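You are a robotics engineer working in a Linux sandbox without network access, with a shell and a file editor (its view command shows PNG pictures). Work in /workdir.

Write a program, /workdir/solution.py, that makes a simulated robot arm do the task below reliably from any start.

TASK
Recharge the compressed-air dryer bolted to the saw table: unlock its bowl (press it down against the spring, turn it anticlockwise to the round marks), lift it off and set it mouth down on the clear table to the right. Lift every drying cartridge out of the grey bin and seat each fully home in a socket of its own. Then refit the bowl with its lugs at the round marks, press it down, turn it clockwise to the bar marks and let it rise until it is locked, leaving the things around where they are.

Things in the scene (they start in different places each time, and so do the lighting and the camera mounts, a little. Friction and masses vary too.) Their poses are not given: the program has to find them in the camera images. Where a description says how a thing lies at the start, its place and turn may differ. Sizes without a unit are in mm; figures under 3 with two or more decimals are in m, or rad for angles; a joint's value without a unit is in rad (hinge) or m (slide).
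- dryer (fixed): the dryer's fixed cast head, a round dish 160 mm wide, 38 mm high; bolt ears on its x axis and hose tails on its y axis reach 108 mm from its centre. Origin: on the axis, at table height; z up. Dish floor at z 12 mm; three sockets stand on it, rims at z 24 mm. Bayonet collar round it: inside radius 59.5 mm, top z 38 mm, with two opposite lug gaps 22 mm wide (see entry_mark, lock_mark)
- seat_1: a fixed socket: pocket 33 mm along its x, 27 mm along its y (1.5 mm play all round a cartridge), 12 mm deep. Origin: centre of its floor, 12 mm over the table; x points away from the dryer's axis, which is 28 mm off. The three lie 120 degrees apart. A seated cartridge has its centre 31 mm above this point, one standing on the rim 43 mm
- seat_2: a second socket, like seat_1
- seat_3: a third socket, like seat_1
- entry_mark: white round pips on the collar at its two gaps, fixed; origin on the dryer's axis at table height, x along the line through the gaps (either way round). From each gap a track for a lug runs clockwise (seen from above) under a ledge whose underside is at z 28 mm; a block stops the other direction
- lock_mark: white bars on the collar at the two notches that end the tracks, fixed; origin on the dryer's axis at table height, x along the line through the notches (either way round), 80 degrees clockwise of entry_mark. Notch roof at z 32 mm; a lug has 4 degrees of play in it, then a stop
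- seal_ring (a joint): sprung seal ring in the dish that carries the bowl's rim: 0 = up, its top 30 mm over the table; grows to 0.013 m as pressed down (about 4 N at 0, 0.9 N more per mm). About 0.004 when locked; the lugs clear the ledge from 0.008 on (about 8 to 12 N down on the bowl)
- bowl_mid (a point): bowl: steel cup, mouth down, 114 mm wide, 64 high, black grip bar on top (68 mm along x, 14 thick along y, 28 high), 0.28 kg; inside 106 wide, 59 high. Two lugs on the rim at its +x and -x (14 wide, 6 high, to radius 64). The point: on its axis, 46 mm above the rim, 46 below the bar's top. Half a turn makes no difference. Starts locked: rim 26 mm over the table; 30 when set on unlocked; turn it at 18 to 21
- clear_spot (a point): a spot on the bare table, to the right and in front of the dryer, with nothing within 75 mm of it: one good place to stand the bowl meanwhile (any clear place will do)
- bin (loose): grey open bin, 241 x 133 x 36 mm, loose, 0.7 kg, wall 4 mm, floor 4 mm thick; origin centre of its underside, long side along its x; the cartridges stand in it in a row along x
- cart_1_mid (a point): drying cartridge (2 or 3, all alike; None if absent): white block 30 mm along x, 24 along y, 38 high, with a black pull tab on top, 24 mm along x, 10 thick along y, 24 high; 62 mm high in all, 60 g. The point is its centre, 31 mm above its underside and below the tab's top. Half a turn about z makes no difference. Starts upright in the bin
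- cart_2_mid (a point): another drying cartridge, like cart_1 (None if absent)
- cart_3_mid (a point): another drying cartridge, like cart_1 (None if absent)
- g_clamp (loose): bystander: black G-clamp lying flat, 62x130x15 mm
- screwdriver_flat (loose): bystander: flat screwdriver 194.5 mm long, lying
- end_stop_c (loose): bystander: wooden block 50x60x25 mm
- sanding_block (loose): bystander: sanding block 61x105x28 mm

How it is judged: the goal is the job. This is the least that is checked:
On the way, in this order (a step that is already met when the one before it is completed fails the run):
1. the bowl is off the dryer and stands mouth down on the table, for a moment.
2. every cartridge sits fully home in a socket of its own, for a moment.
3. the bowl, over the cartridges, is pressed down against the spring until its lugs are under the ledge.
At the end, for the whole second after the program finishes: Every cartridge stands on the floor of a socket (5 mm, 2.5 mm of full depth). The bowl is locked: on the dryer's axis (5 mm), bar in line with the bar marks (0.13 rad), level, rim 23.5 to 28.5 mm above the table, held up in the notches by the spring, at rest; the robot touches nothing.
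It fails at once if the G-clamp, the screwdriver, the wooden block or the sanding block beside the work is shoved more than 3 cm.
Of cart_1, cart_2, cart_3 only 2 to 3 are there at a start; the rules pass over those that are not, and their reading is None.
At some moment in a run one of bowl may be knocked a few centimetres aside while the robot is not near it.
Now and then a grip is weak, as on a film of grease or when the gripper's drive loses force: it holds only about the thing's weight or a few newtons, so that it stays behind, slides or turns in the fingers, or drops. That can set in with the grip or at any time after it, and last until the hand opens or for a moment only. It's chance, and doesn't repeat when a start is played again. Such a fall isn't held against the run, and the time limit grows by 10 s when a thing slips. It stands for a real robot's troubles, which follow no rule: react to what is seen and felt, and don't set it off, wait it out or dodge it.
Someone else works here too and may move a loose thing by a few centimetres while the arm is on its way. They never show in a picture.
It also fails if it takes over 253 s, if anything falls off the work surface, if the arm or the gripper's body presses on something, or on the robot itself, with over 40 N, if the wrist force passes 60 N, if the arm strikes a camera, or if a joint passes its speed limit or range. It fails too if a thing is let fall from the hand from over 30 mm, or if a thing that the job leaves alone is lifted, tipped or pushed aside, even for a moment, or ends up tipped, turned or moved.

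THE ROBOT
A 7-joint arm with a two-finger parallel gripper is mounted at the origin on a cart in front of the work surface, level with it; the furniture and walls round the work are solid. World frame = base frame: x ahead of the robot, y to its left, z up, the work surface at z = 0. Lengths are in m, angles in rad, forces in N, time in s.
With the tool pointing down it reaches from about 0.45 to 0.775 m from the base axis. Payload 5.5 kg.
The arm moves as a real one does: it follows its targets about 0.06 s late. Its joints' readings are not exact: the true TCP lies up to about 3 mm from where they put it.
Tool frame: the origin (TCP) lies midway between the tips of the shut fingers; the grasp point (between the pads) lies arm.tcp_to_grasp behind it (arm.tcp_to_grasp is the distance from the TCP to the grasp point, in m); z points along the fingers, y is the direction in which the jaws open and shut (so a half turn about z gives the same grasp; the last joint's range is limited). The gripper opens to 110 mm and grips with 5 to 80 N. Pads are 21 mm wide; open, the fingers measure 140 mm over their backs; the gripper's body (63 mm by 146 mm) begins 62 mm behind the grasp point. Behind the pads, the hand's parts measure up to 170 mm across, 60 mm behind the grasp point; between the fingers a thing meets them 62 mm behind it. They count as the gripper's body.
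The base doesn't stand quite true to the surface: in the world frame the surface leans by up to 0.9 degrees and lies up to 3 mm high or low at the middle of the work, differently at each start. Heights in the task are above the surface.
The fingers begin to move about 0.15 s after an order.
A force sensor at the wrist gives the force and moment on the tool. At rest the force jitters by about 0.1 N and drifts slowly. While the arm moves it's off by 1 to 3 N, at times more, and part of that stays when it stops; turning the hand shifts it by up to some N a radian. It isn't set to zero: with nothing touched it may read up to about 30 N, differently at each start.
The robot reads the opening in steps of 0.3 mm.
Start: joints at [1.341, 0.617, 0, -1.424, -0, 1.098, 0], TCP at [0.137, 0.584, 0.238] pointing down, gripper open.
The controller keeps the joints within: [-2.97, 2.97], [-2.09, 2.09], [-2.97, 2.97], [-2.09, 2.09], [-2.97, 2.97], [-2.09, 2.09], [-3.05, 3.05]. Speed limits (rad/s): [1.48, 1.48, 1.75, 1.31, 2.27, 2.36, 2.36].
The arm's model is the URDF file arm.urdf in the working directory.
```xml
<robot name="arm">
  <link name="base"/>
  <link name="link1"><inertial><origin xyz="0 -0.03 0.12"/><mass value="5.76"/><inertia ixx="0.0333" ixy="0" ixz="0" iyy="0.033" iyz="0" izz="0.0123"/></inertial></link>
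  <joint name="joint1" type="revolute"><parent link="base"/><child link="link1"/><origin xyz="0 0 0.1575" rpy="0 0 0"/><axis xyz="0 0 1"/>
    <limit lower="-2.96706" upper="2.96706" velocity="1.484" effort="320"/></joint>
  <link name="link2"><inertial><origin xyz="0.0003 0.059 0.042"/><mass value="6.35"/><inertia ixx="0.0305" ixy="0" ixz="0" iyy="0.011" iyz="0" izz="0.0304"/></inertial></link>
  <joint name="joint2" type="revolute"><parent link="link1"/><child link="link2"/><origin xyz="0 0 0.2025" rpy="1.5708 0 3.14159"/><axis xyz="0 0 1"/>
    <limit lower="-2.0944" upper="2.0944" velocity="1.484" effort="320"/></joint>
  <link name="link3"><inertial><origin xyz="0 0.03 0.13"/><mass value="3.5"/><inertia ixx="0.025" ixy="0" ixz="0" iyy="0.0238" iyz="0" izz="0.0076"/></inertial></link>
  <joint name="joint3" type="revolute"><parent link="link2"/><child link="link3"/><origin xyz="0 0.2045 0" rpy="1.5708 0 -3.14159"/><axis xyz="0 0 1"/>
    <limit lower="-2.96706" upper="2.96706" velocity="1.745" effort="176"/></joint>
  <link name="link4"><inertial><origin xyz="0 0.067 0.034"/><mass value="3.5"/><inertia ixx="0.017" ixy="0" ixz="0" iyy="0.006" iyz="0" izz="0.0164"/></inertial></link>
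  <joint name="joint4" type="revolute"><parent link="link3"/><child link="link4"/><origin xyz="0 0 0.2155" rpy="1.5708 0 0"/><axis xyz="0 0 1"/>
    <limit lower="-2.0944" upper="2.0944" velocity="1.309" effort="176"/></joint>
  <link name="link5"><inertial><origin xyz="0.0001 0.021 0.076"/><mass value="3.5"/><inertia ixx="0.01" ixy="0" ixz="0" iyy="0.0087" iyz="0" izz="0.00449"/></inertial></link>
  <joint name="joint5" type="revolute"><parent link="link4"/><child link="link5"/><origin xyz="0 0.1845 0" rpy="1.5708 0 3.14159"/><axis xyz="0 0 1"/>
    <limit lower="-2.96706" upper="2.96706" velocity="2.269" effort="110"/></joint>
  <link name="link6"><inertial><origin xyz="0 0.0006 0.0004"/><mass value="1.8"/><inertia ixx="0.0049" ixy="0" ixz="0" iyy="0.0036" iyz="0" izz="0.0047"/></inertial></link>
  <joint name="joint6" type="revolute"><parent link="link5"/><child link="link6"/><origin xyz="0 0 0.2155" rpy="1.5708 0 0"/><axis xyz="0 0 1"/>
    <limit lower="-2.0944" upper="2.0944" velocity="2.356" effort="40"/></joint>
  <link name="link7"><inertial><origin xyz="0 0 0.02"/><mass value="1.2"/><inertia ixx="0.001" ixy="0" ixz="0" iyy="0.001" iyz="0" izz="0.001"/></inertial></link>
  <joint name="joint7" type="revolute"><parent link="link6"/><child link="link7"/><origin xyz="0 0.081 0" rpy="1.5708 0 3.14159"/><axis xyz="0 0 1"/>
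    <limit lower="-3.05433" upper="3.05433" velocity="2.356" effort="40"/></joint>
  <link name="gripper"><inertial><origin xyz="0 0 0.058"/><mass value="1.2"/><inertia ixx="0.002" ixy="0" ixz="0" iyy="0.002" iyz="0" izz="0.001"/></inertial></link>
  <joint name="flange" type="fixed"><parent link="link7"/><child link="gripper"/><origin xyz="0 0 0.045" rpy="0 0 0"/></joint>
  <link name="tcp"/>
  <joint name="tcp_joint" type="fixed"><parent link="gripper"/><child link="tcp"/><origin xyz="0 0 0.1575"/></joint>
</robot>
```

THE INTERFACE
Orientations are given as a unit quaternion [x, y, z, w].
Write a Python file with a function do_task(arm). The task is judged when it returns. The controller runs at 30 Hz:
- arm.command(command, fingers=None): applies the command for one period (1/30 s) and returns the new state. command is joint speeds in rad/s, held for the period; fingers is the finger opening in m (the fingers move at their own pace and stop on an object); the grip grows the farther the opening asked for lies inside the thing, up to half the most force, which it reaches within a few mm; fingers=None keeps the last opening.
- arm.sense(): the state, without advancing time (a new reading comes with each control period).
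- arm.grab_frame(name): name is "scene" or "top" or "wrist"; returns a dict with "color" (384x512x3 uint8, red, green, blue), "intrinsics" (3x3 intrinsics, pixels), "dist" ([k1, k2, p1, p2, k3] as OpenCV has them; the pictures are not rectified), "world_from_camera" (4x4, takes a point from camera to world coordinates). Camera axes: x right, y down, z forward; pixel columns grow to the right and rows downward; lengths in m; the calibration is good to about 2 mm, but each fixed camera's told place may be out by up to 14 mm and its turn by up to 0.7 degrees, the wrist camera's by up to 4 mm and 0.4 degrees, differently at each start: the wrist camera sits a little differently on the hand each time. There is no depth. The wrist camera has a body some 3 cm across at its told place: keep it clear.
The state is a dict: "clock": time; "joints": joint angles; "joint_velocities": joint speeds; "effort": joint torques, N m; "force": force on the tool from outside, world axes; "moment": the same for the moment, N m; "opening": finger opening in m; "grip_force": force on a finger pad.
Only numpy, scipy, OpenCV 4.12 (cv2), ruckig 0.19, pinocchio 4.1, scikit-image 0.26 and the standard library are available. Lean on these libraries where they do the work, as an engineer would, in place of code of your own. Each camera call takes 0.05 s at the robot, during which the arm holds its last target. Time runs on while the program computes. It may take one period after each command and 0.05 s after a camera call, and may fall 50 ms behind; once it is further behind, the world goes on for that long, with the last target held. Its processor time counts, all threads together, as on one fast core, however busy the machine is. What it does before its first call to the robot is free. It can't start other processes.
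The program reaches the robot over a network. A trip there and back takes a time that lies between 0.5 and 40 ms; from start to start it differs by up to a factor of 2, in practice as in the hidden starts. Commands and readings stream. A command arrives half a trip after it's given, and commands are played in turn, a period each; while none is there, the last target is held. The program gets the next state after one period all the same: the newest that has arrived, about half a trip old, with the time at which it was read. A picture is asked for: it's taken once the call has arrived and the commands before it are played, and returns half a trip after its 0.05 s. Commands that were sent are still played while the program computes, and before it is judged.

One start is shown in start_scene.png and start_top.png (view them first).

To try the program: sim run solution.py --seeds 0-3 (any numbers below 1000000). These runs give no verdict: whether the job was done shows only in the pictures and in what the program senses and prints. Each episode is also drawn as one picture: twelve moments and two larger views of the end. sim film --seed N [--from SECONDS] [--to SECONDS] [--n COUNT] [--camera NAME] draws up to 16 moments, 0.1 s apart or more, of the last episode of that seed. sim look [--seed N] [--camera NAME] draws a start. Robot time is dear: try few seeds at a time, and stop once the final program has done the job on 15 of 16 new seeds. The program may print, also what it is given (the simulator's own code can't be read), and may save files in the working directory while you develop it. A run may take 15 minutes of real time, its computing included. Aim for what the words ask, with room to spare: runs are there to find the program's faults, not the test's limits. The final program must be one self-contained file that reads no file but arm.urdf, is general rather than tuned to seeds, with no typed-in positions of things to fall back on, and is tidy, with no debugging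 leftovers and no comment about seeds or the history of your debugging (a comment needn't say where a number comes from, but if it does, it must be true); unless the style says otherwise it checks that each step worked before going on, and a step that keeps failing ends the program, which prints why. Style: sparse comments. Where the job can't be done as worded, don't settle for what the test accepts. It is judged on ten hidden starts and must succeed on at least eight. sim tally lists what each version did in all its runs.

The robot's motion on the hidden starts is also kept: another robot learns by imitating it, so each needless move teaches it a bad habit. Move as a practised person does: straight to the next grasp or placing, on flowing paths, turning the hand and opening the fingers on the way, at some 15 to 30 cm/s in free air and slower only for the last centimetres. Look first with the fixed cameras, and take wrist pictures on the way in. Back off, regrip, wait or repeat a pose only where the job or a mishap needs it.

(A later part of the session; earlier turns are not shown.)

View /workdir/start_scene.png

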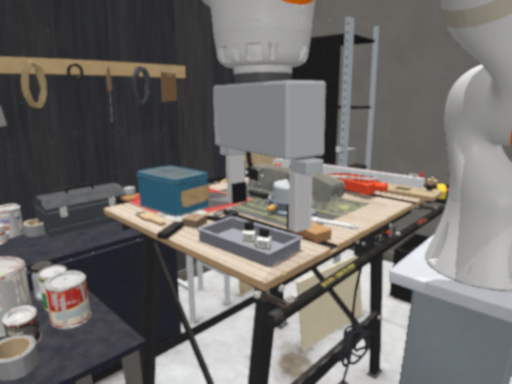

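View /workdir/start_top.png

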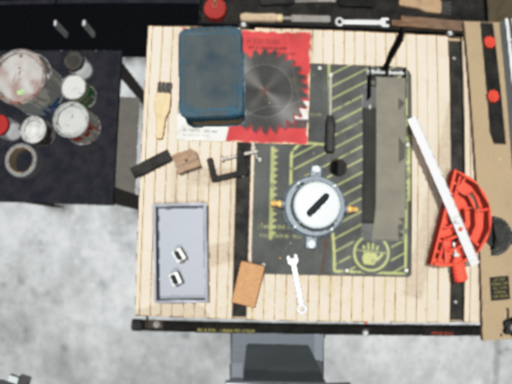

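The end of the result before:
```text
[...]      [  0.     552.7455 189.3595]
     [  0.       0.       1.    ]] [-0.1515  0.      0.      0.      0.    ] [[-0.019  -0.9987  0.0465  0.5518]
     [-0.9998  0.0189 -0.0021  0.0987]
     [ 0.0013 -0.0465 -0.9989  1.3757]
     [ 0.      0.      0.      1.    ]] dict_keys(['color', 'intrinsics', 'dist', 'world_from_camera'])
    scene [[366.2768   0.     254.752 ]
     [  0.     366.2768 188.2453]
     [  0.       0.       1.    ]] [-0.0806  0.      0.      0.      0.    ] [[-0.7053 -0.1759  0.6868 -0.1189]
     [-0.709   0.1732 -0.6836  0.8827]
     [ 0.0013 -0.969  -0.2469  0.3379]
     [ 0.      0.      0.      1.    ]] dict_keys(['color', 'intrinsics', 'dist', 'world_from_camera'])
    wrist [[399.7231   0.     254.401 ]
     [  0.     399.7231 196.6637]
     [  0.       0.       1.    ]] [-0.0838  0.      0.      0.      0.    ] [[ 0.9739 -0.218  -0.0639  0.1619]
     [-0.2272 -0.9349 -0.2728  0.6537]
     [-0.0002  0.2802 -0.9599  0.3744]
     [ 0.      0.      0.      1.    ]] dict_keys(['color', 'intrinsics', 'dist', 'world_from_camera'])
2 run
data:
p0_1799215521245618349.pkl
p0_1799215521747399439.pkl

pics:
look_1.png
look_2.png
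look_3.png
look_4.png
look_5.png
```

```bash
cd /workdir; for s in 1 2 3 4 5 6 7 8 9 10 11 12; do sim look --seed $s --camera top; done; cat > dev/mont.py <<'E'
import cv2,sys,numpy as np
ims=[cv2.imread('pics/look_%d.png'%i) for i in range(6,18)]
print(ims[0].shape)
ims=[cv2.resize(i[140:350,120:440],None,fx=1.6,fy=1.6,interpolation=cv2.INTER_CUBIC) for i in ims]
cv2.imwrite('pics/m.png',np.vstack([np.hstack(ims[i:i+3]) for i in range(0,12,3)]))
E
python3 dev/mont.py
```

View /workdir/pics/m.png

```text
picture: /workdir/pics/look_6.png
picture: /workdir/pics/look_7.png
picture: /workdir/pics/look_8.png
picture: /workdir/pics/look_9.png
picture: /workdir/pics/look_10.png
picture: /workdir/pics/look_11.png
picture: /workdir/pics/look_12.png
picture: /workdir/pics/look_13.png
picture: /workdir/pics/look_14.png
picture: /workdir/pics/look_15.png
picture: /workdir/pics/look_16.png
picture: /workdir/pics/look_17.png
(384, 512, 3)
```

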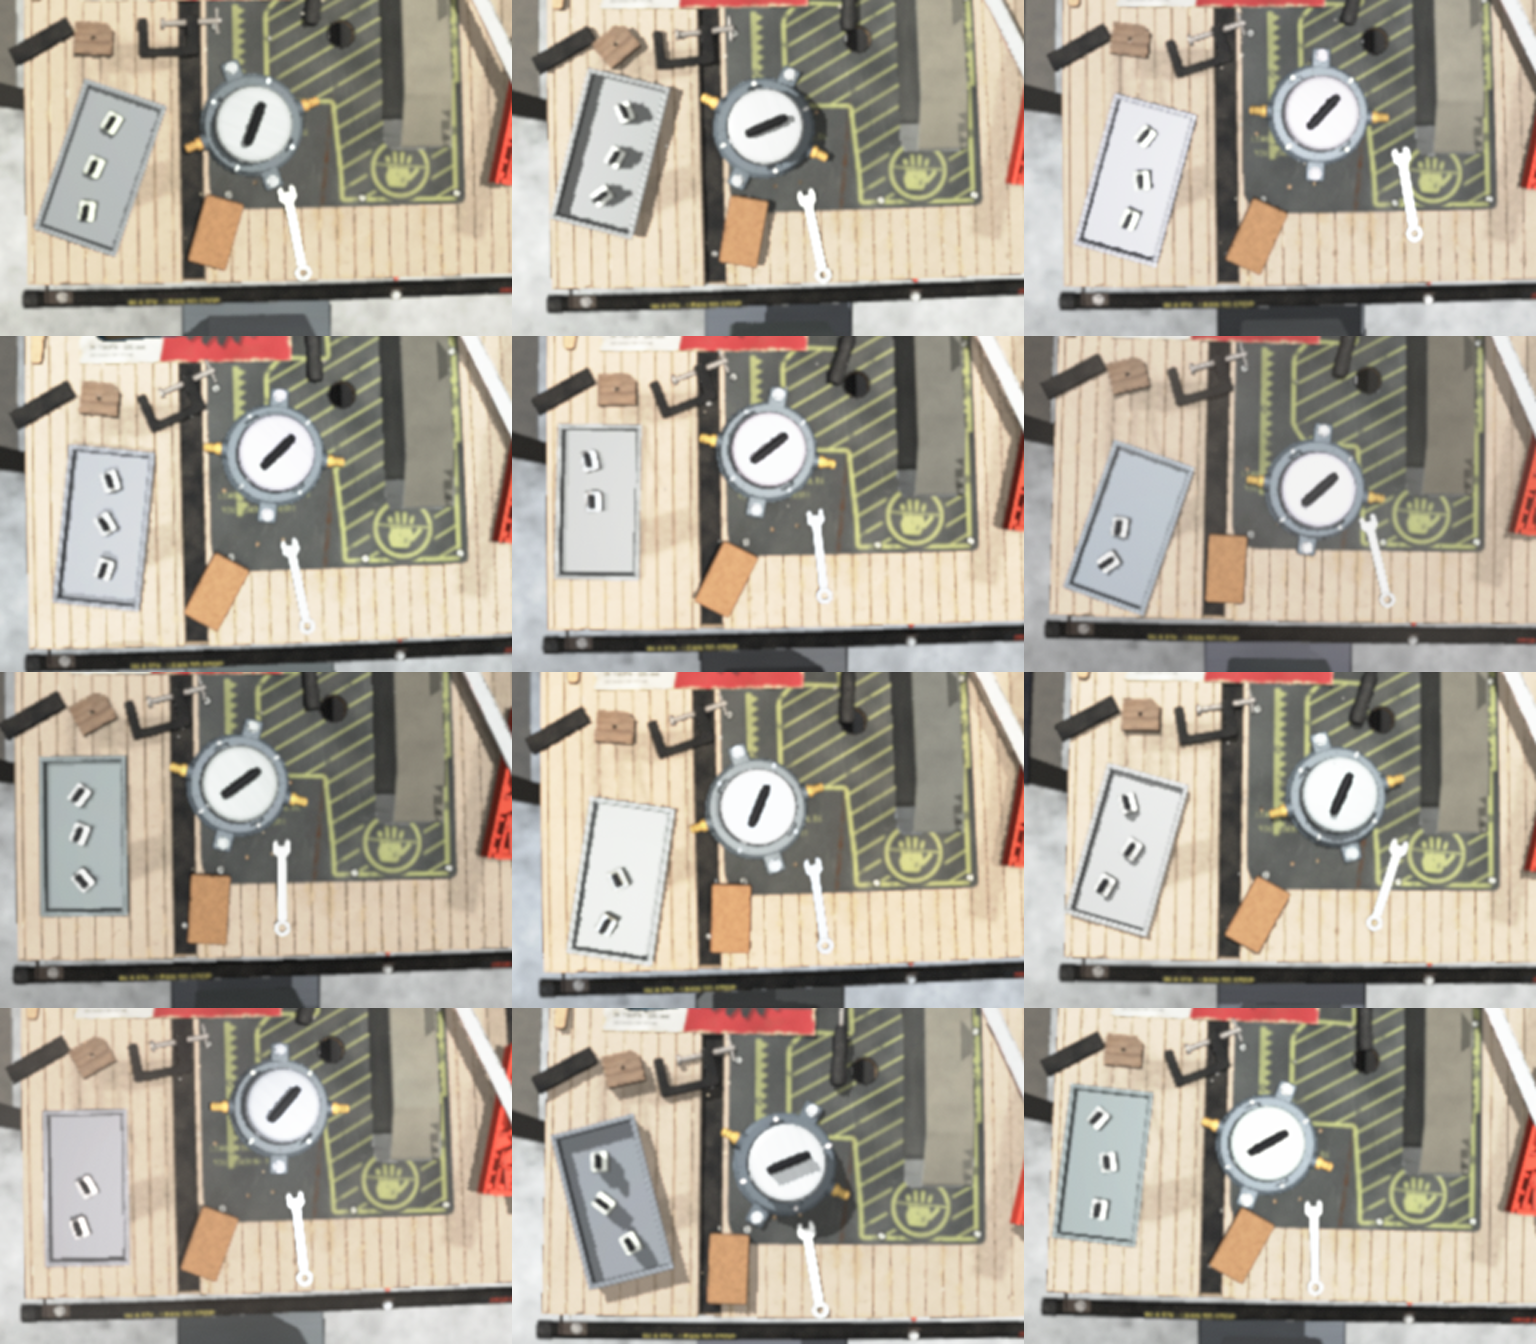

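```bash
cd /workdir; cat > dev/rob.py <<'E'
import numpy as np, pinocchio as pin, pickle, time
from scipy.spatial.transform import Rotation as Rot
DT=1/30
class Rob:
    def __init__(s,arm):
        s.arm=arm; s.m=pin.buildModelFromUrdf('arm.urdf'); s.d=s.m.createData(); s.f=s.m.getFrameId('tcp')
        s.st=arm.sense(); s.q=s.st['joints'].copy(); s.log=[]; s.frames=[]
        T=s.fk(s.q); s.x=np.r_[T[:3,3],np.arctan2(-T[1,0],-T[0,0])]; s.g=None
    def fk(s,q):
        pin.framesForwardKinematics(s.m,s.d,q); return s.d.oMf[s.f].homogeneous.copy()
    def ik(s,x):
        c,n=np.cos(x[3]),np.sin(x[3]); R=np.array([[-c,-n,0],[-n,c,0],[0,0,-1]]); q=s.q.copy()
        for i in range(4):
            T=s.fk(q); e=np.r_[x[:3]-T[:3,3],pin.log3(R@T[:3,:3].T)]
            J=pin.computeFrameJacobian(s.m,s.d,q,s.f,pin.LOCAL_WORLD_ALIGNED); J[:,2]=0
            q+=np.linalg.lstsq(J,e,rcond=1e-4)[0]
        return q
    def step(s,x):
        q=s.ik(x); s.st=s.arm.command((q-s.q)/DT,s.g); s.q=q; s.x=np.array(x); s.log.append((s.x.copy(),q.copy(),s.st))
    def move(s,x,v=.25,cb=None):
        x=np.array(x,float); a=s.x.copy(); T=max(.4,1.6*np.linalg.norm(x[:3]-a[:3])/v,abs(x[3]-a[3])*1.3); n=int(T/DT)
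        for i in range(1,n+1):
            u=i/n; s.step(a+(x-a)*u**3*(10-15*u+6*u*u))
            if cb and cb(i,n): return
    def wait(s,t):
        for i in range(int(t/DT)): s.step(s.x)
    def snap(s,name='wrist',tag=''):
        f=s.arm.grab_frame(name); f['st']=s.arm.sense(); f['pre']=s.st; f['tag']=tag; f['name']=name; f['x']=s.x.copy(); s.frames.append(f); return f
    def save(s,p): pickle.dump((s.frames,s.log),open(p,'wb'))
E
cat > dev/t.py <<'E'
import sys; sys.path.insert(0,'dev')
import pickle,glob,cv2,numpy as np
from rob import *
np.set_printoptions(precision=5,suppress=True)
s,fr=pickle.load(open(sorted(glob.glob('data/p0*'))[0],'rb'))
class A: 
    def sense(a): return s
r=Rob(A()); T=r.fk(s['joints']); print(T,r.x); print(np.linalg.inv(T)@fr['wrist']['world_from_camera'])
f=fr['top']; C=np.linalg.inv(f['world_from_camera'])
X,Y=np.meshgrid(np.arange(1.05,.25,-.001),np.arange(.5,-.5,-.001),indexing='ij')
P=np.stack([X,Y,0*X],-1).reshape(-1,3)@C[:3,:3].T+C[:3,3]
uv=cv2.projectPoints(P,np.zeros(3),np.zeros(3),f['intrinsics'],np.array(f['dist']))[0].reshape(*X.shape,2).astype('f4')
im=cv2.remap(f['color'][...,::-1],uv,None,cv2.INTER_CUBIC)
for x in np.arange(.3,1.05,.1):
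    v=int((1.05-x)*1000); cv2.line(im,(0,v),(999,v),(255,0,0)); cv2.putText(im,'%.1f'%x,(0,v),0,.5,(0,0,255))
for y in np.arange(-.4,.5,.1):
    v=int((.5-y)*1000); cv2.line(im,(v,0),(v,999),(255,0,0)); cv2.putText(im,'%.1f'%y,(v,15),0,.5,(0,0,255))
cv2.imwrite('pics/m.png',im)
E
python3 dev/t.py
```

View /workdir/pics/m.png

```text
[[-0.22778 -0.97371  0.00036  0.13667]
 [-0.97371  0.22778  0.00154  0.58425]
 [-0.00158  0.      -1.       0.23751]
 [ 0.       0.       0.       1.     ]] [0.13667 0.58425 0.23751 1.341  ]
[[-0.00061  0.95951  0.28169 -0.07361]
 [-1.      -0.00066  0.00006 -0.00875]
 [ 0.00024 -0.28169  0.95951 -0.13679]
 [ 0.       0.       0.       1.     ]]
```

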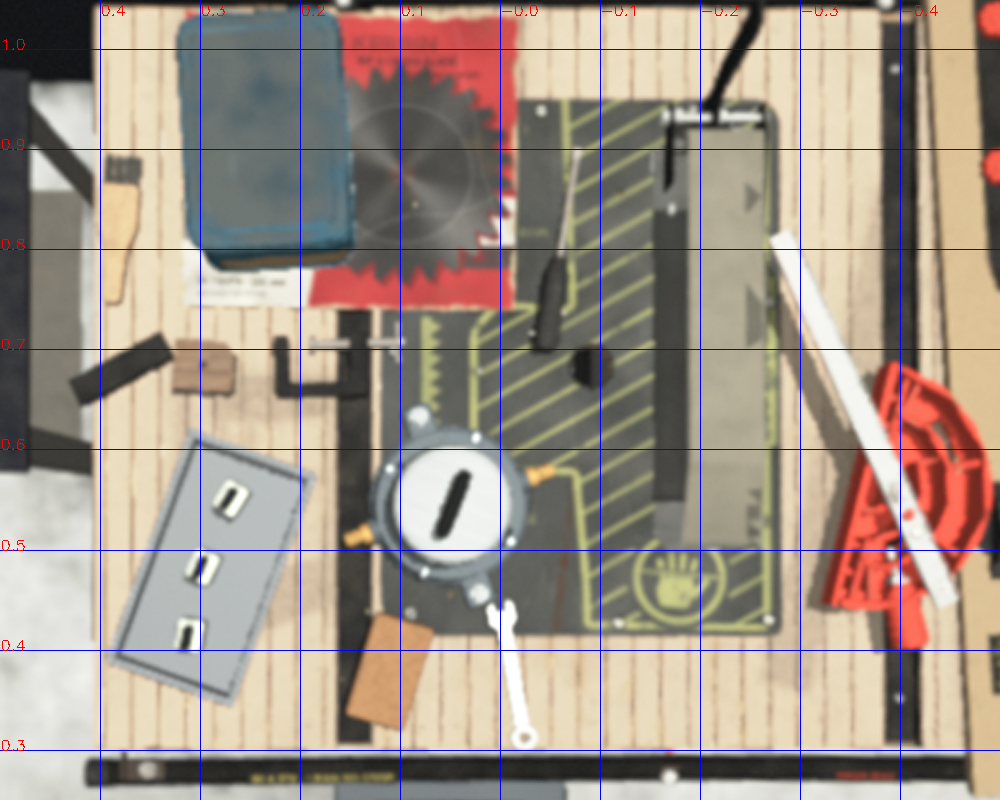

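```bash
cd /workdir; cat > dev/p1.py <<'E'
def do_task(arm):
    r=Rob(arm); r.snap('top'); r.snap('scene'); r.snap()
    r.g=.06
    r.move([.48,.3,.15,.2]); r.wait(.3); r.snap(tag='bin'); r.snap('scene')
    r.g=.03
    r.move([.48,.3,.09,-.3]); r.wait(.3); r.snap(tag='bin')
    r.move([.50,.22,.17,0])
    r.g=.11
    r.move([.545,.05,.17,0]); r.wait(.3); r.snap(tag='dry')
    r.move([.545,.05,.17,-1.2],cb=lambda i,n: (i==n//2 and r.snap(tag='moving')) and False); r.wait(.3); r.snap(tag='dry')
    r.g=.06
    r.move([.545,.05,.13,1.0]); r.wait(.3); r.snap(tag='dry')
    r.move([.52,.0,.22,0]); r.g=.0
    r.move([.45,-.15,.22,-.3]); r.wait(.3); r.snap(tag='spot'); r.snap('top'); r.snap('scene')
    r.g=.11
    r.move([.47,-.15,.22,-1.8]); r.wait(.3); r.snap(tag='spot')
    r.save('data/p1.pkl')
E
cat dev/rob.py dev/p1.py > dev/_p.py; sim run dev/_p.py --seeds 1
cat > dev/show.py <<'E'
import pickle,cv2,sys,numpy as np
F,L=pickle.load(open(sys.argv[1],'rb'))[:2]
idx=[int(a) for a in sys.argv[2:]] or range(len(F))
ims=[]
for i in idx:
    im=F[i]['color'][...,::-1].copy(); cv2.putText(im,'%d %s'%(i,F[i].get('tag','')),(5,15),0,.5,(0,0,255)); ims.append(im)
if len(ims)<=4: ims=[cv2.resize(i,None,fx=1.75,fy=1.75,interpolation=cv2.INTER_CUBIC) for i in ims]; n=2
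else: n=3 if len(ims)<=12 else 4
while len(ims)%n: ims.append(ims[0]*0)
cv2.imwrite('pics/m.png',np.vstack([np.hstack(ims[i:i+n]) for i in range(0,len(ims),n)]))
E
python3 dev/show.py data/p1.pkl 1 2 3 4 5 6 7 8 9 10 12 13
```

View /workdir/pics/m.png

```text
seed 1: ran (18.47 s, 0.09 s of it while the program computed)
  peaks (forces smoothed over 0.04 s; joint_speed as a share of its limit): {'wrist_N': 2.88, 'joint_speed': 0.62}
seed 1 drawn, picture: /workdir/pics/film_3_1.png
1 run
```

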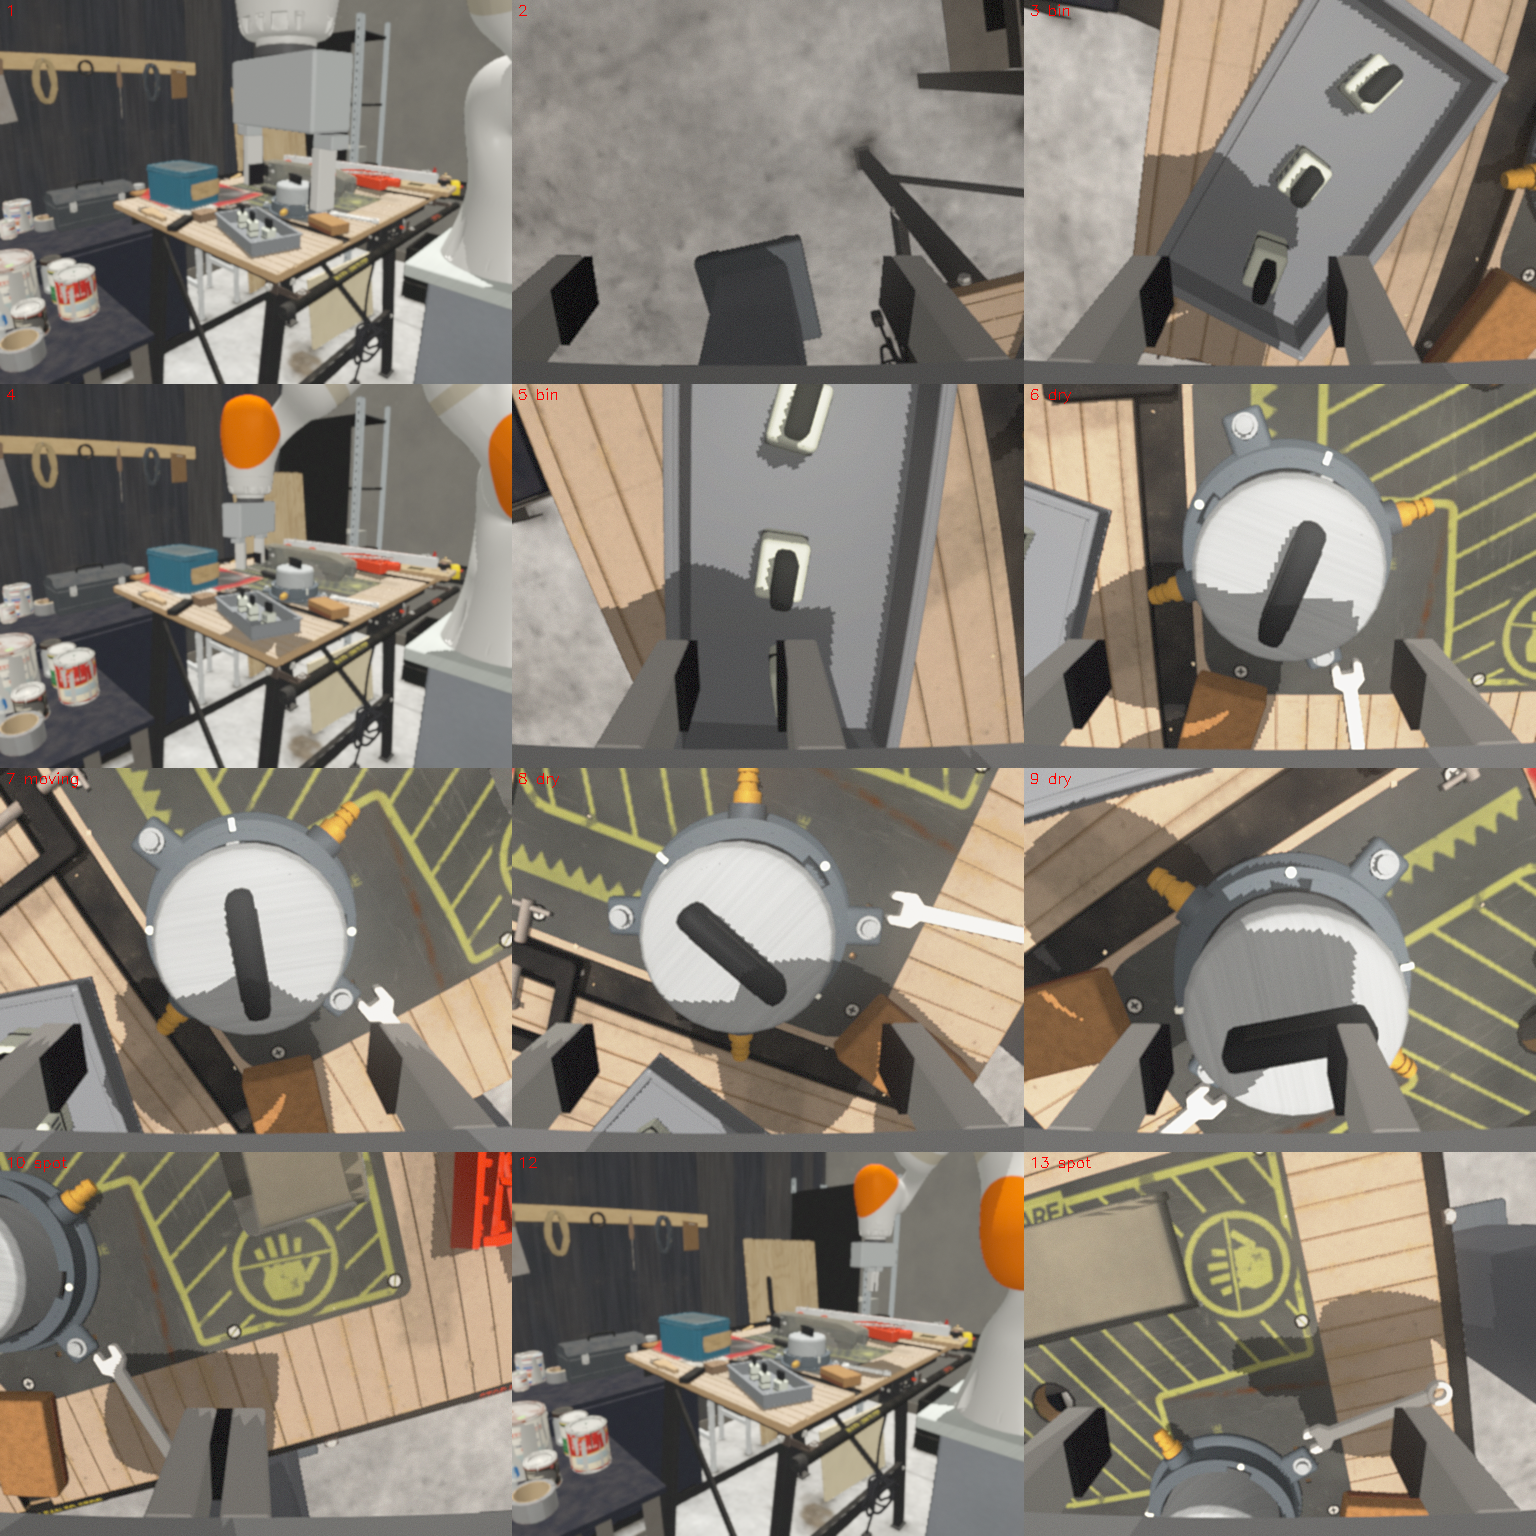

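```bash
cd /workdir; cat > dev/zoom.py <<'E'
import pickle,cv2,sys,numpy as np
F=pickle.load(open(sys.argv[1],'rb'))[0]
ims=[]
for a in sys.argv[2:]:
    i,x,y,w=[int(v) for v in a.split(',')]
    im=F[i]['color'][y:y+w,x:x+w,::-1]
    im=(255*(im/255.)**.7).astype('u1')
    ims.append(cv2.resize(im,(760,760),interpolation=cv2.INTER_CUBIC))
while len(ims)%2: ims.append(ims[0]*0)
cv2.imwrite('pics/m.png',np.vstack([np.hstack(ims[i:i+2]) for i in range(0,len(ims),2)]))
E
python3 dev/zoom.py data/p1.pkl 5,150,130,254 3,200,30,230 7,120,30,260 2,0,230,154
cat > dev/t.py <<'E'
import sys; sys.path.insert(0,'dev')
import pickle,glob,cv2,numpy as np
from rob import *
np.set_printoptions(precision=4,suppress=True,linewidth=200)
F,L=pickle.load(open('data/p1.pkl','rb'))
class A: 
    def sense(a): return L[0][2]
r=Rob(A())
for i,f in enumerate(F):
    if f['name']=='wrist':
        M=np.linalg.inv(r.fk(f['st']['joints']))@f['world_from_camera']
        print(i,f['pre']['clock'],f['st']['clock'],f['st']['opening'],M[:3,3],Rot.from_matrix(M[:3,:3]).as_rotvec(), r.fk(f['st']['joints'])[:3,3]-f['x'][:3], f['st']['force'],f['st']['moment'])
for x,q,s in L[0:110:3]: print('%.3f'%s['clock'],x,r.fk(s['joints'])[:3,3]-x[:3],s['force'],s['opening'])
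E
python3 dev/t.py
```

View /workdir/pics/m.png

```text
2 0.0 0.2 0.110405 [-0.0736 -0.0087 -0.1368] [-0.2243  0.224  -1.5598] [0. 0. 0.] [  1.915  -12.9639  -6.0513] [ 0.0134 -0.0641  0.1269]
3 3.4 3.4667 0.06002300000000001 [-0.0736 -0.0087 -0.1368] [-0.2243  0.224  -1.5598] [ 0. -0.  0.] [  0.0453 -12.7566  -5.681 ] [-0.0769 -0.1039  0.205 ]
5 4.475 4.5417 0.029856 [-0.0736 -0.0087 -0.1368] [-0.2243  0.224  -1.5598] [0. 0. 0.] [ -0.9813 -12.2306  -6.0843] [-0.118  -0.0781  0.1772]
6 6.675 6.7417 0.11009400000000001 [-0.0736 -0.0087 -0.1368] [-0.2243  0.2241 -1.5598] [0. 0. 0.] [ -0.3556 -12.562   -5.7882] [-0.1015 -0.0996  0.2037]
7 7.5083 7.5833 0.11009400000000001 [-0.0739 -0.005  -0.1368] [-0.2201  0.2312 -1.6095] [ 0. -0.  0.] [ -1.0623 -11.7795  -5.6709] [-0.1456 -0.0619  0.0758]
8 8.65 8.7167 0.11009400000000001 [-0.0736 -0.0087 -0.1368] [-0.2243  0.224  -1.5598] [ 0.  0. -0.] [ -1.045  -10.5661  -5.8872] [-0.1579 -0.0106  0.0287]
9 11.85 11.9167 0.06002300000000001 [-0.0736 -0.0088 -0.1368] [-0.2243  0.2241 -1.5598] [0. 0. 0.] [  1.4623 -13.0696  -5.7519] [-0.0147 -0.0857  0.1856]
10 14.55 14.625 0.000311 [-0.0736 -0.0087 -0.1368] [-0.2243  0.2241 -1.5598] [ 0. -0.  0.] [ -0.7481 -12.1327  -6.0217] [-0.1228 -0.0805  0.1768]
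13 16.9917 17.0667 0.11009400000000001 [-0.0736 -0.0087 -0.1368] [-0.2243  0.224  -1.5598] [ 0. -0.  0.] [-0.5779 -9.6855 -5.8395] [-0.1419  0.0435 -0.0682]
0.233 [0.1367 0.5842 0.2375 1.341 ] [-0. -0.  0.] [  2.0626 -13.0357  -5.8158] 0.110405
0.333 [0.137  0.584  0.2374 1.34  ] [-0.0002  0.0002  0.0001] [  2.0182 -12.8178  -5.9235] 0.110405
0.433 [0.1383 0.5829 0.2371 1.3358] [-0.001   0.0008  0.0002] [  1.5744 -12.4138  -5.9661] 0.09641000000000001
0.533 [0.141  0.5806 0.2364 1.3265] [-0.002   0.0017  0.0005] [  0.9682 -11.9006  -5.4103] 0.06624300000000001
0.633 [0.1457 0.5768 0.2352 1.311 ] [-0.0033  0.0027  0.0008] [  1.464  -12.1568  -6.188 ] 0.060645000000000004
0.733 [0.1526 0.5711 0.2335 1.2882] [-0.0048  0.0039  0.0012] [  1.0325 -11.9882  -6.8991] 0.06002300000000001
0.833 [0.1617 0.5635 0.2311 1.2577] [-0.0063  0.0052  0.0016] [  0.9545 -12.2463  -5.5125] 0.06002300000000001
0.933 [0.1733 0.554  0.2282 1.2194] [-0.0078  0.0065  0.002 ] [  0.5745 -12.0716  -6.0769] 0.06002300000000001
1.033 [0.1871 0.5425 0.2247 1.1735] [-0.0093  0.0077  0.0024] [  0.8033 -13.1508  -4.5651] 0.06002300000000001
1.133 [0.203  0.5293 0.2206 1.1206] [-0.0107  0.0089  0.0027] [  0.5213 -12.2228  -6.0581] 0.06002300000000001
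1.233 [0.2208 0.5146 0.2161 1.0614] [-0.0119  0.0099  0.003 ] [  0.8648 -12.1157  -5.7889] 0.06002300000000001
1.333 [0.2402 0.4985 0.2111 0.9968] [-0.0129  0.0107  0.0033] [  2.1405 -12.7503  -4.9601] 0.06002300000000001
1.433 [0.261  0.4814 0.2058 0.928 ] [-0.0137  0.0114  0.0035] [  3.4426 -11.3909  -7.2921] 0.06002300000000001
1.533 [0.2825 0.4635 0.2003 0.8562] [-0.0142  0.0118  0.0036] [  0.6605 -12.0673  -5.4115] 0.06002300000000001
1.633 [0.3046 0.4452 0.1947 0.7828] [-0.0145  0.0121  0.0037] [  0.3652 -11.841   -6.7202] 0.06002300000000001
1.733 [0.3268 0.4268 0.189  0.7092] [-0.0145  0.012   0.0037] [  0.9029 -12.3735  -6.3898] 0.06002300000000001
1.833 [0.3486 0.4088 0.1835 0.6367] [-0.0142  0.0118  0.0037] [  1.1243 -12.5989  -4.1172] 0.06002300000000001
1.933 [0.3696 0.3914 0.1781 0.5667] [-0.0136  0.0113  0.0035] [  2.3725 -12.4951  -6.4228] 0.06002300000000001
2.033 [0.3895 0.3749 0.1731 0.5006] [-0.0129  0.0107  0.0033] [  0.952  -12.5288  -5.9671] 0.06002300000000001
2.133 [0.4079 0.3597 0.1684 0.4395] [-0.0118  0.0098  0.003 ] [ -0.4817 -11.713   -6.2389] 0.06002300000000001
2.233 [0.4245 0.3459 0.1641 0.3843] [-0.0106  0.0088  0.0027] [  2.6857 -12.8645  -6.4732] 0.06002300000000001
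2.333 [0.4391 0.3339 0.1604 0.3361] [-0.0092  0.0076  0.0024] [  0.8854 -13.4104  -5.5141] 0.06002300000000001
2.433 [0.4514 0.3237 0.1573 0.2952] [-0.0078  0.0064  0.002 ] [  0.029  -14.1998  -5.9507] 0.06002300000000001
2.533 [0.4613 0.3155 0.1548 0.2621] [-0.0062  0.0051  0.0016] [  0.2894 -12.4227  -5.7251] 0.06002300000000001
2.633 [0.4689 0.3092 0.1528 0.2368] [-0.0047  0.0038  0.0012] [  0.6952 -13.1142  -5.4681] 0.06002300000000001
2.733 [0.4743 0.3047 0.1515 0.2189] [-0.0033  0.0027  0.0008] [  0.0767 -13.3576  -5.7021] 0.06002300000000001
2.833 [0.4777 0.3019 0.1506 0.2077] [-0.002   0.0016  0.0005] [  0.5514 -12.9595  -5.9145] 0.06002300000000001
2.933 [0.4794 0.3005 0.1502 0.202 ] [-0.0009  0.0007  0.0002] [ -0.2074 -13.1495  -5.5594] 0.06002300000000001
3.033 [0.48   0.3    0.15   0.2001] [-0.0002  0.0002  0.0001] [  0.4414 -12.7597  -5.7228] 0.06002300000000001
3.133 [0.48 0.3  0.15 0.2 ] [ 0. -0. -0.] [ -0.3338 -12.8128  -5.3062] 0.06002300000000001
3.233 [0.48 0.3  0.15 0.2 ] [ 0. -0. -0.] [  0.0894 -12.6492  -5.7941] 0.06002300000000001
3.333 [0.48 0.3  0.15 0.2 ] [0. 0. 0.] [ -0.0169 -12.7121  -5.7724] 0.06002300000000001
3.575 [0.48   0.3    0.1499 0.1993] [0.     0.     0.0001] [  0.1284 -12.8972  -5.6549] 0.06002300000000001
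3.675 [0.48   0.3    0.146  0.1668] [0.0001 0.     0.0032] [ -0.3618 -12.8675  -4.8335] 0.06002300000000001
3.775 [0.48   0.3    0.1341 0.0678] [0.0002 0.0001 0.0087] [  0.2679 -12.1955  -4.0933] 0.045717
3.875 [ 0.48    0.3     0.117  -0.0746] [0.0002 0.0001 0.0116] [ -0.6693 -12.158   -6.0714] 0.032033000000000006
3.975 [ 0.48    0.3     0.1011 -0.2077] [0.     0.     0.0102] [ -1.6801 -12.0435  -8.1117] 0.030167000000000003
```

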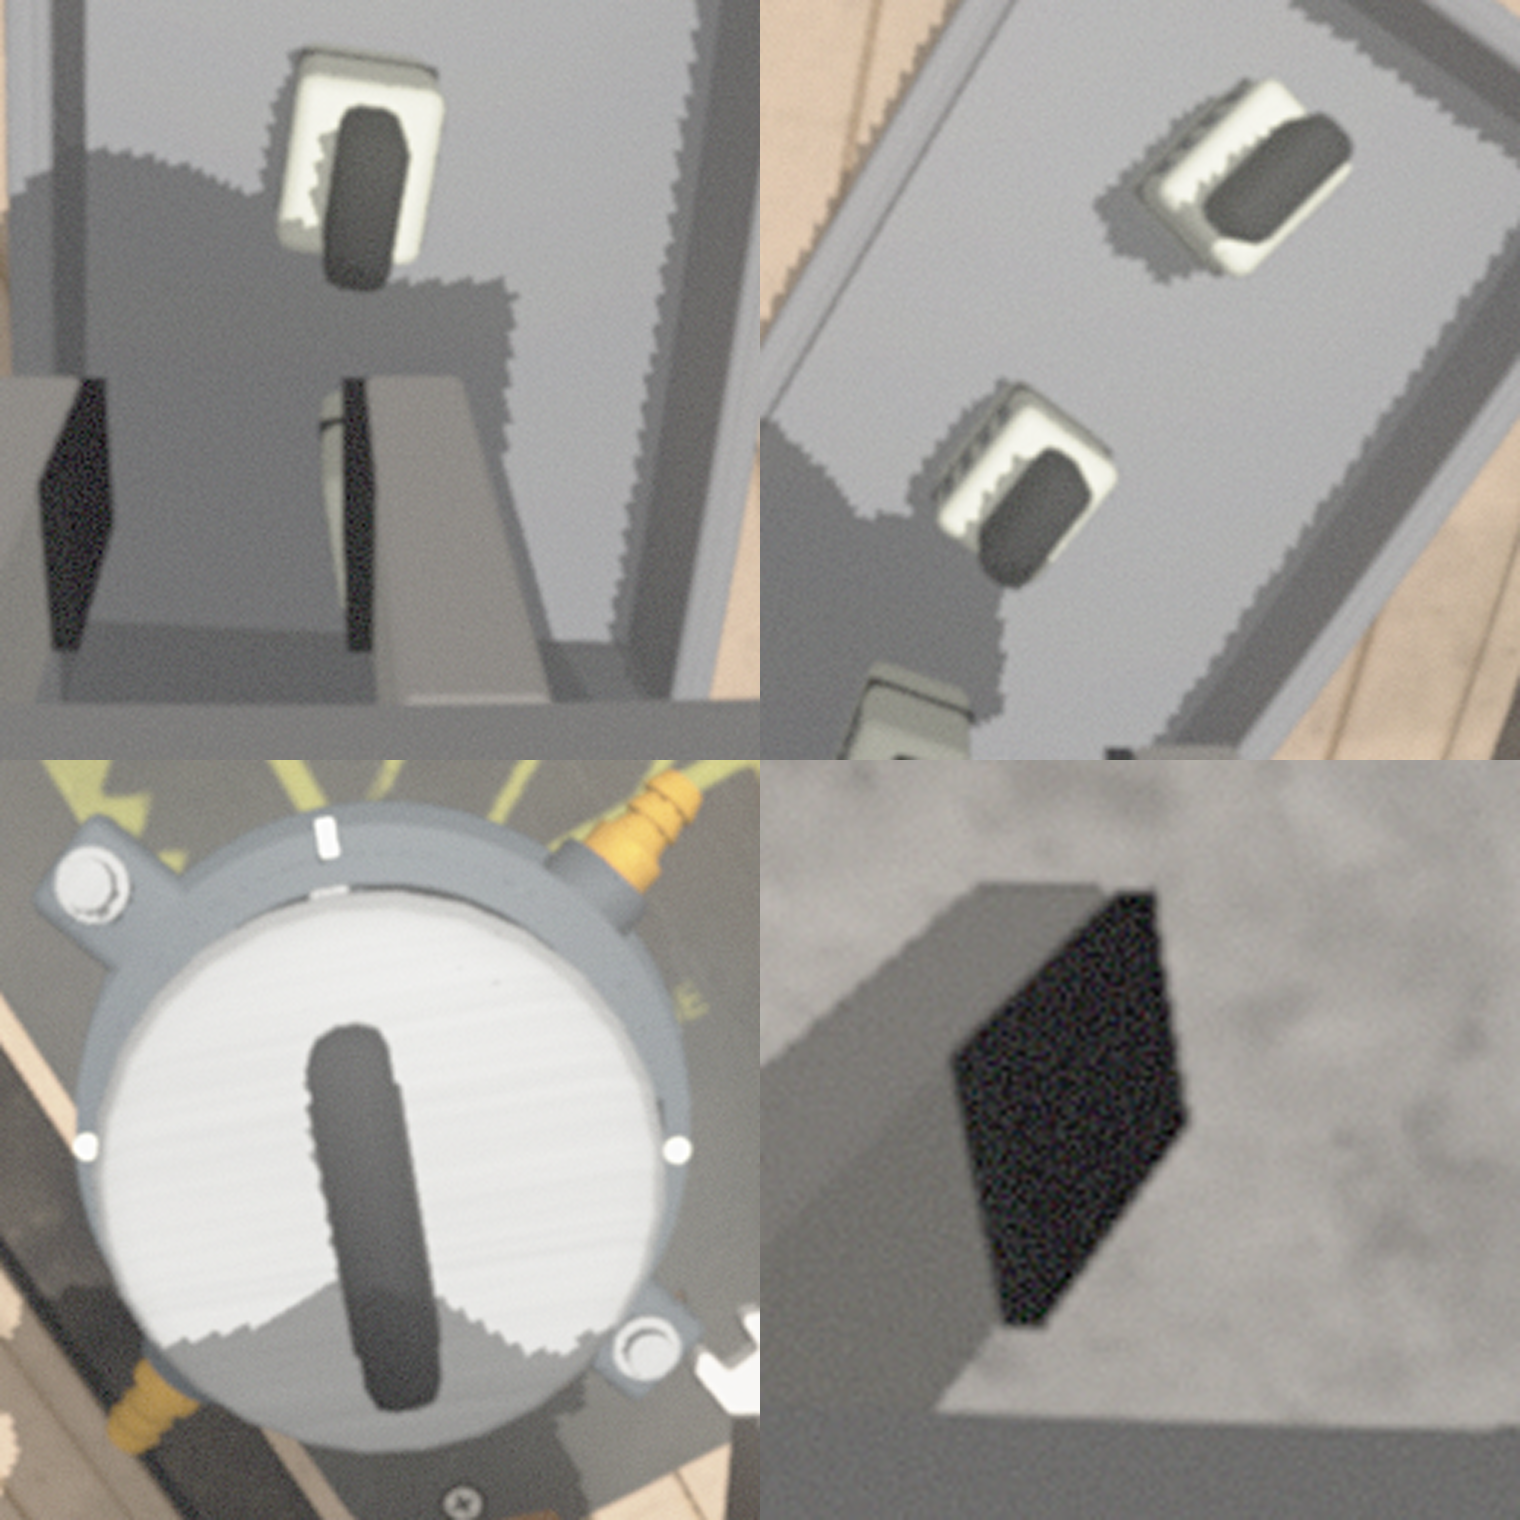

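```bash
cd /workdir; cat > dev/vis.py <<'E'
import numpy as np, cv2, pinocchio as pin, itertools
from scipy.optimize import least_squares
def pose(p):
    T=np.eye(4); T[:3,3]=p[:3]
    T[:3,:3]=pin.rpy.rpyToMatrix(*(p[4:6] if len(p)>4 else (0,0)),p[3]); return T
def ap(T,X): return X@T[:3,:3].T+T[:3,3]
class View:
    def __init__(s,f,corr=np.eye(4)):
        s.K=np.array(f['intrinsics']); s.rgb=cv2.undistort(f['color'],s.K,np.array(f['dist']))
        s.g=s.rgb.astype('f4').mean(2); s.T=np.array(f['world_from_camera'])@corr; s.C=np.linalg.inv(s.T)
    def pin(s,P): return P[...,:2]/P[...,2:]*s.K[[0,1],[0,1]]+s.K[:2,2]
    def proj(s,X): return s.pin(ap(s.C,X))
    def back(s,uv,z):
        d=np.c_[(np.atleast_2d(uv)-s.K[:2,2])/s.K[[0,1],[0,1]],np.ones(len(np.atleast_2d(uv)))]@s.T[:3,:3].T
        return s.T[:3,3]+d*((z-s.T[2,3])/d[:,2])[:,None]
def box(x,y,z): return np.array(list(itertools.product(x,y,z)),float)
def outline(uv,X,step=3):
    h=cv2.convexHull(uv.astype('f4'),returnPoints=False)[:,0]; h=np.r_[h,h[0]]
    d=np.diff(uv[h],axis=0); L=np.r_[0,np.cumsum(np.hypot(*d.T))]
    t=np.arange(step/2,L[-1],step); k=np.searchsorted(L,t)-1; w=((t-L[k])/(L[k+1]-L[k]))[:,None]
    n=np.c_[d[k,1],-d[k,0]]/(L[k+1]-L[k])[:,None]
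    return h[k],h[k+1],w,n
def edges(g,uv,n,reach,sign):
    t=np.arange(-reach-1,reach+1.01,.5)
    m=(uv[:,None]+n[:,None]*t[:,None]).astype('f4')
    p=cv2.remap(g,m,None,cv2.INTER_LINEAR,borderValue=np.nan)
    d=(p[:,2:]-p[:,:-2]); d=d*sign if sign else abs(d); ok=np.isfinite(d).all(1); d=np.nan_to_num(d)
    k=np.clip(d.argmax(1),1,d.shape[1]-2); i=np.arange(len(k)); a,b,c=d[i,k-1],d[i,k],d[i,k+1]
    ok&=(b>=a)&(b>=c)&(b>4)
    off=t[k+1]+.25*(a-c)/np.minimum(a-2*b+c,-1e-3)
    return uv+n*off[:,None],ok
def fit(views,model,p0,sig,reaches=(6,3,2),draw=None):
    """model(p)-> list of (view index, camera-frame points, sign)"""
    p=np.array(p0,float); p0=p.copy(); sig=np.array(sig,float)
    for reach in reaches:
        obs=[]
        for v,P,sg,*mk in model(p):
            uv=views[v].pin(P); a,b,w,n=outline(uv,P); m=uv[a]*(1-w)+uv[b]*w
            e,ok=edges(views[v].g,m,n,reach,sg)
            if mk: ok&=mk[0](P[a]*(1-w)+P[b]*w,n)
            obs.append((a[ok],b[ok],w[ok],n[ok],e[ok]))
        def res(u):
            r=[]
            for (v,P,*_),(a,b,w,n,e) in zip(model(p0+u*sig),obs):
                uv=views[v].pin(P); r.append(((uv[a]*(1-w)+uv[b]*w-e)*n).sum(1))
            return np.concatenate(r+[u*.3])
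        o=least_squares(res,(p-p0)/sig,loss='cauchy',f_scale=reach/5,max_nfev=15); p=p0+o.x*sig
    if draw is not None:
        for (v,P,*_),ob in zip(model(p),obs):
            im=draw.setdefault(v,cv2.resize(views[v].rgb[...,::-1],None,fx=3,fy=3,interpolation=cv2.INTER_CUBIC))
            cv2.polylines(im,[cv2.convexHull(((views[v].pin(P)*3+1)*16).astype('i4'))],True,(0,255,0),1,cv2.LINE_AA,4)
            for e in ob[4]: cv2.circle(im,tuple(((e*3+1)*16).astype(int)),16,(0,0,255),-1,cv2.LINE_AA,4)
    return p,o.fun[:-len(p)]
E
cat > dev/t.py <<'E'
import sys; sys.path.insert(0,'dev')
import pickle,glob
from vis import *
from rob import *
np.set_printoptions(precision=2,suppress=True,linewidth=200)
F,L=pickle.load(open('data/p1.pkl','rb'))
class A: 
    def sense(a): return L[0][2]
r=Rob(A())
M=np.linalg.inv(r.fk(F[2]['st']['joints']))@F[2]['world_from_camera']; Mi=np.linalg.inv(M)
ids=[2,3,5,6,8,9,10,13]
V=[View(F[i]) for i in ids]; op=[F[i]['st']['opening'] for i in ids]
def model(p):
    C=Mi@pose(p[:6]); o=[]
    for k in range(len(V)):
        for s in (1,-1):
            y=op[k]/2+p[9]
            if op[k]<.01: continue
            o.append((k,ap(C,box([-p[10],p[10]],[s*y,s*(y+p[6])],[p[7],p[8]])),1))
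    return o
d={}
p,res=fit(V,model,[0,0,0,0,0,0,.002,-.025,0,0,.0105],[.004]*3+[.007]*3+[.003,.01,.0001,.001,.001],(14,10,6,3,2,2),d)
print(p*1000,np.median(abs(res)),len(res))
cv2.imwrite('pics/m.png',np.vstack([d[k][720:1100] for k in (0,1,2,5)]))
E
python3 dev/t.py
```

View /workdir/pics/m.png

```text
[  0.12   2.48   0.1   -2.73  -2.03   1.24   2.75 -26.39   0.    -0.04  10.4 ] 0.17633513146205065 1001
```

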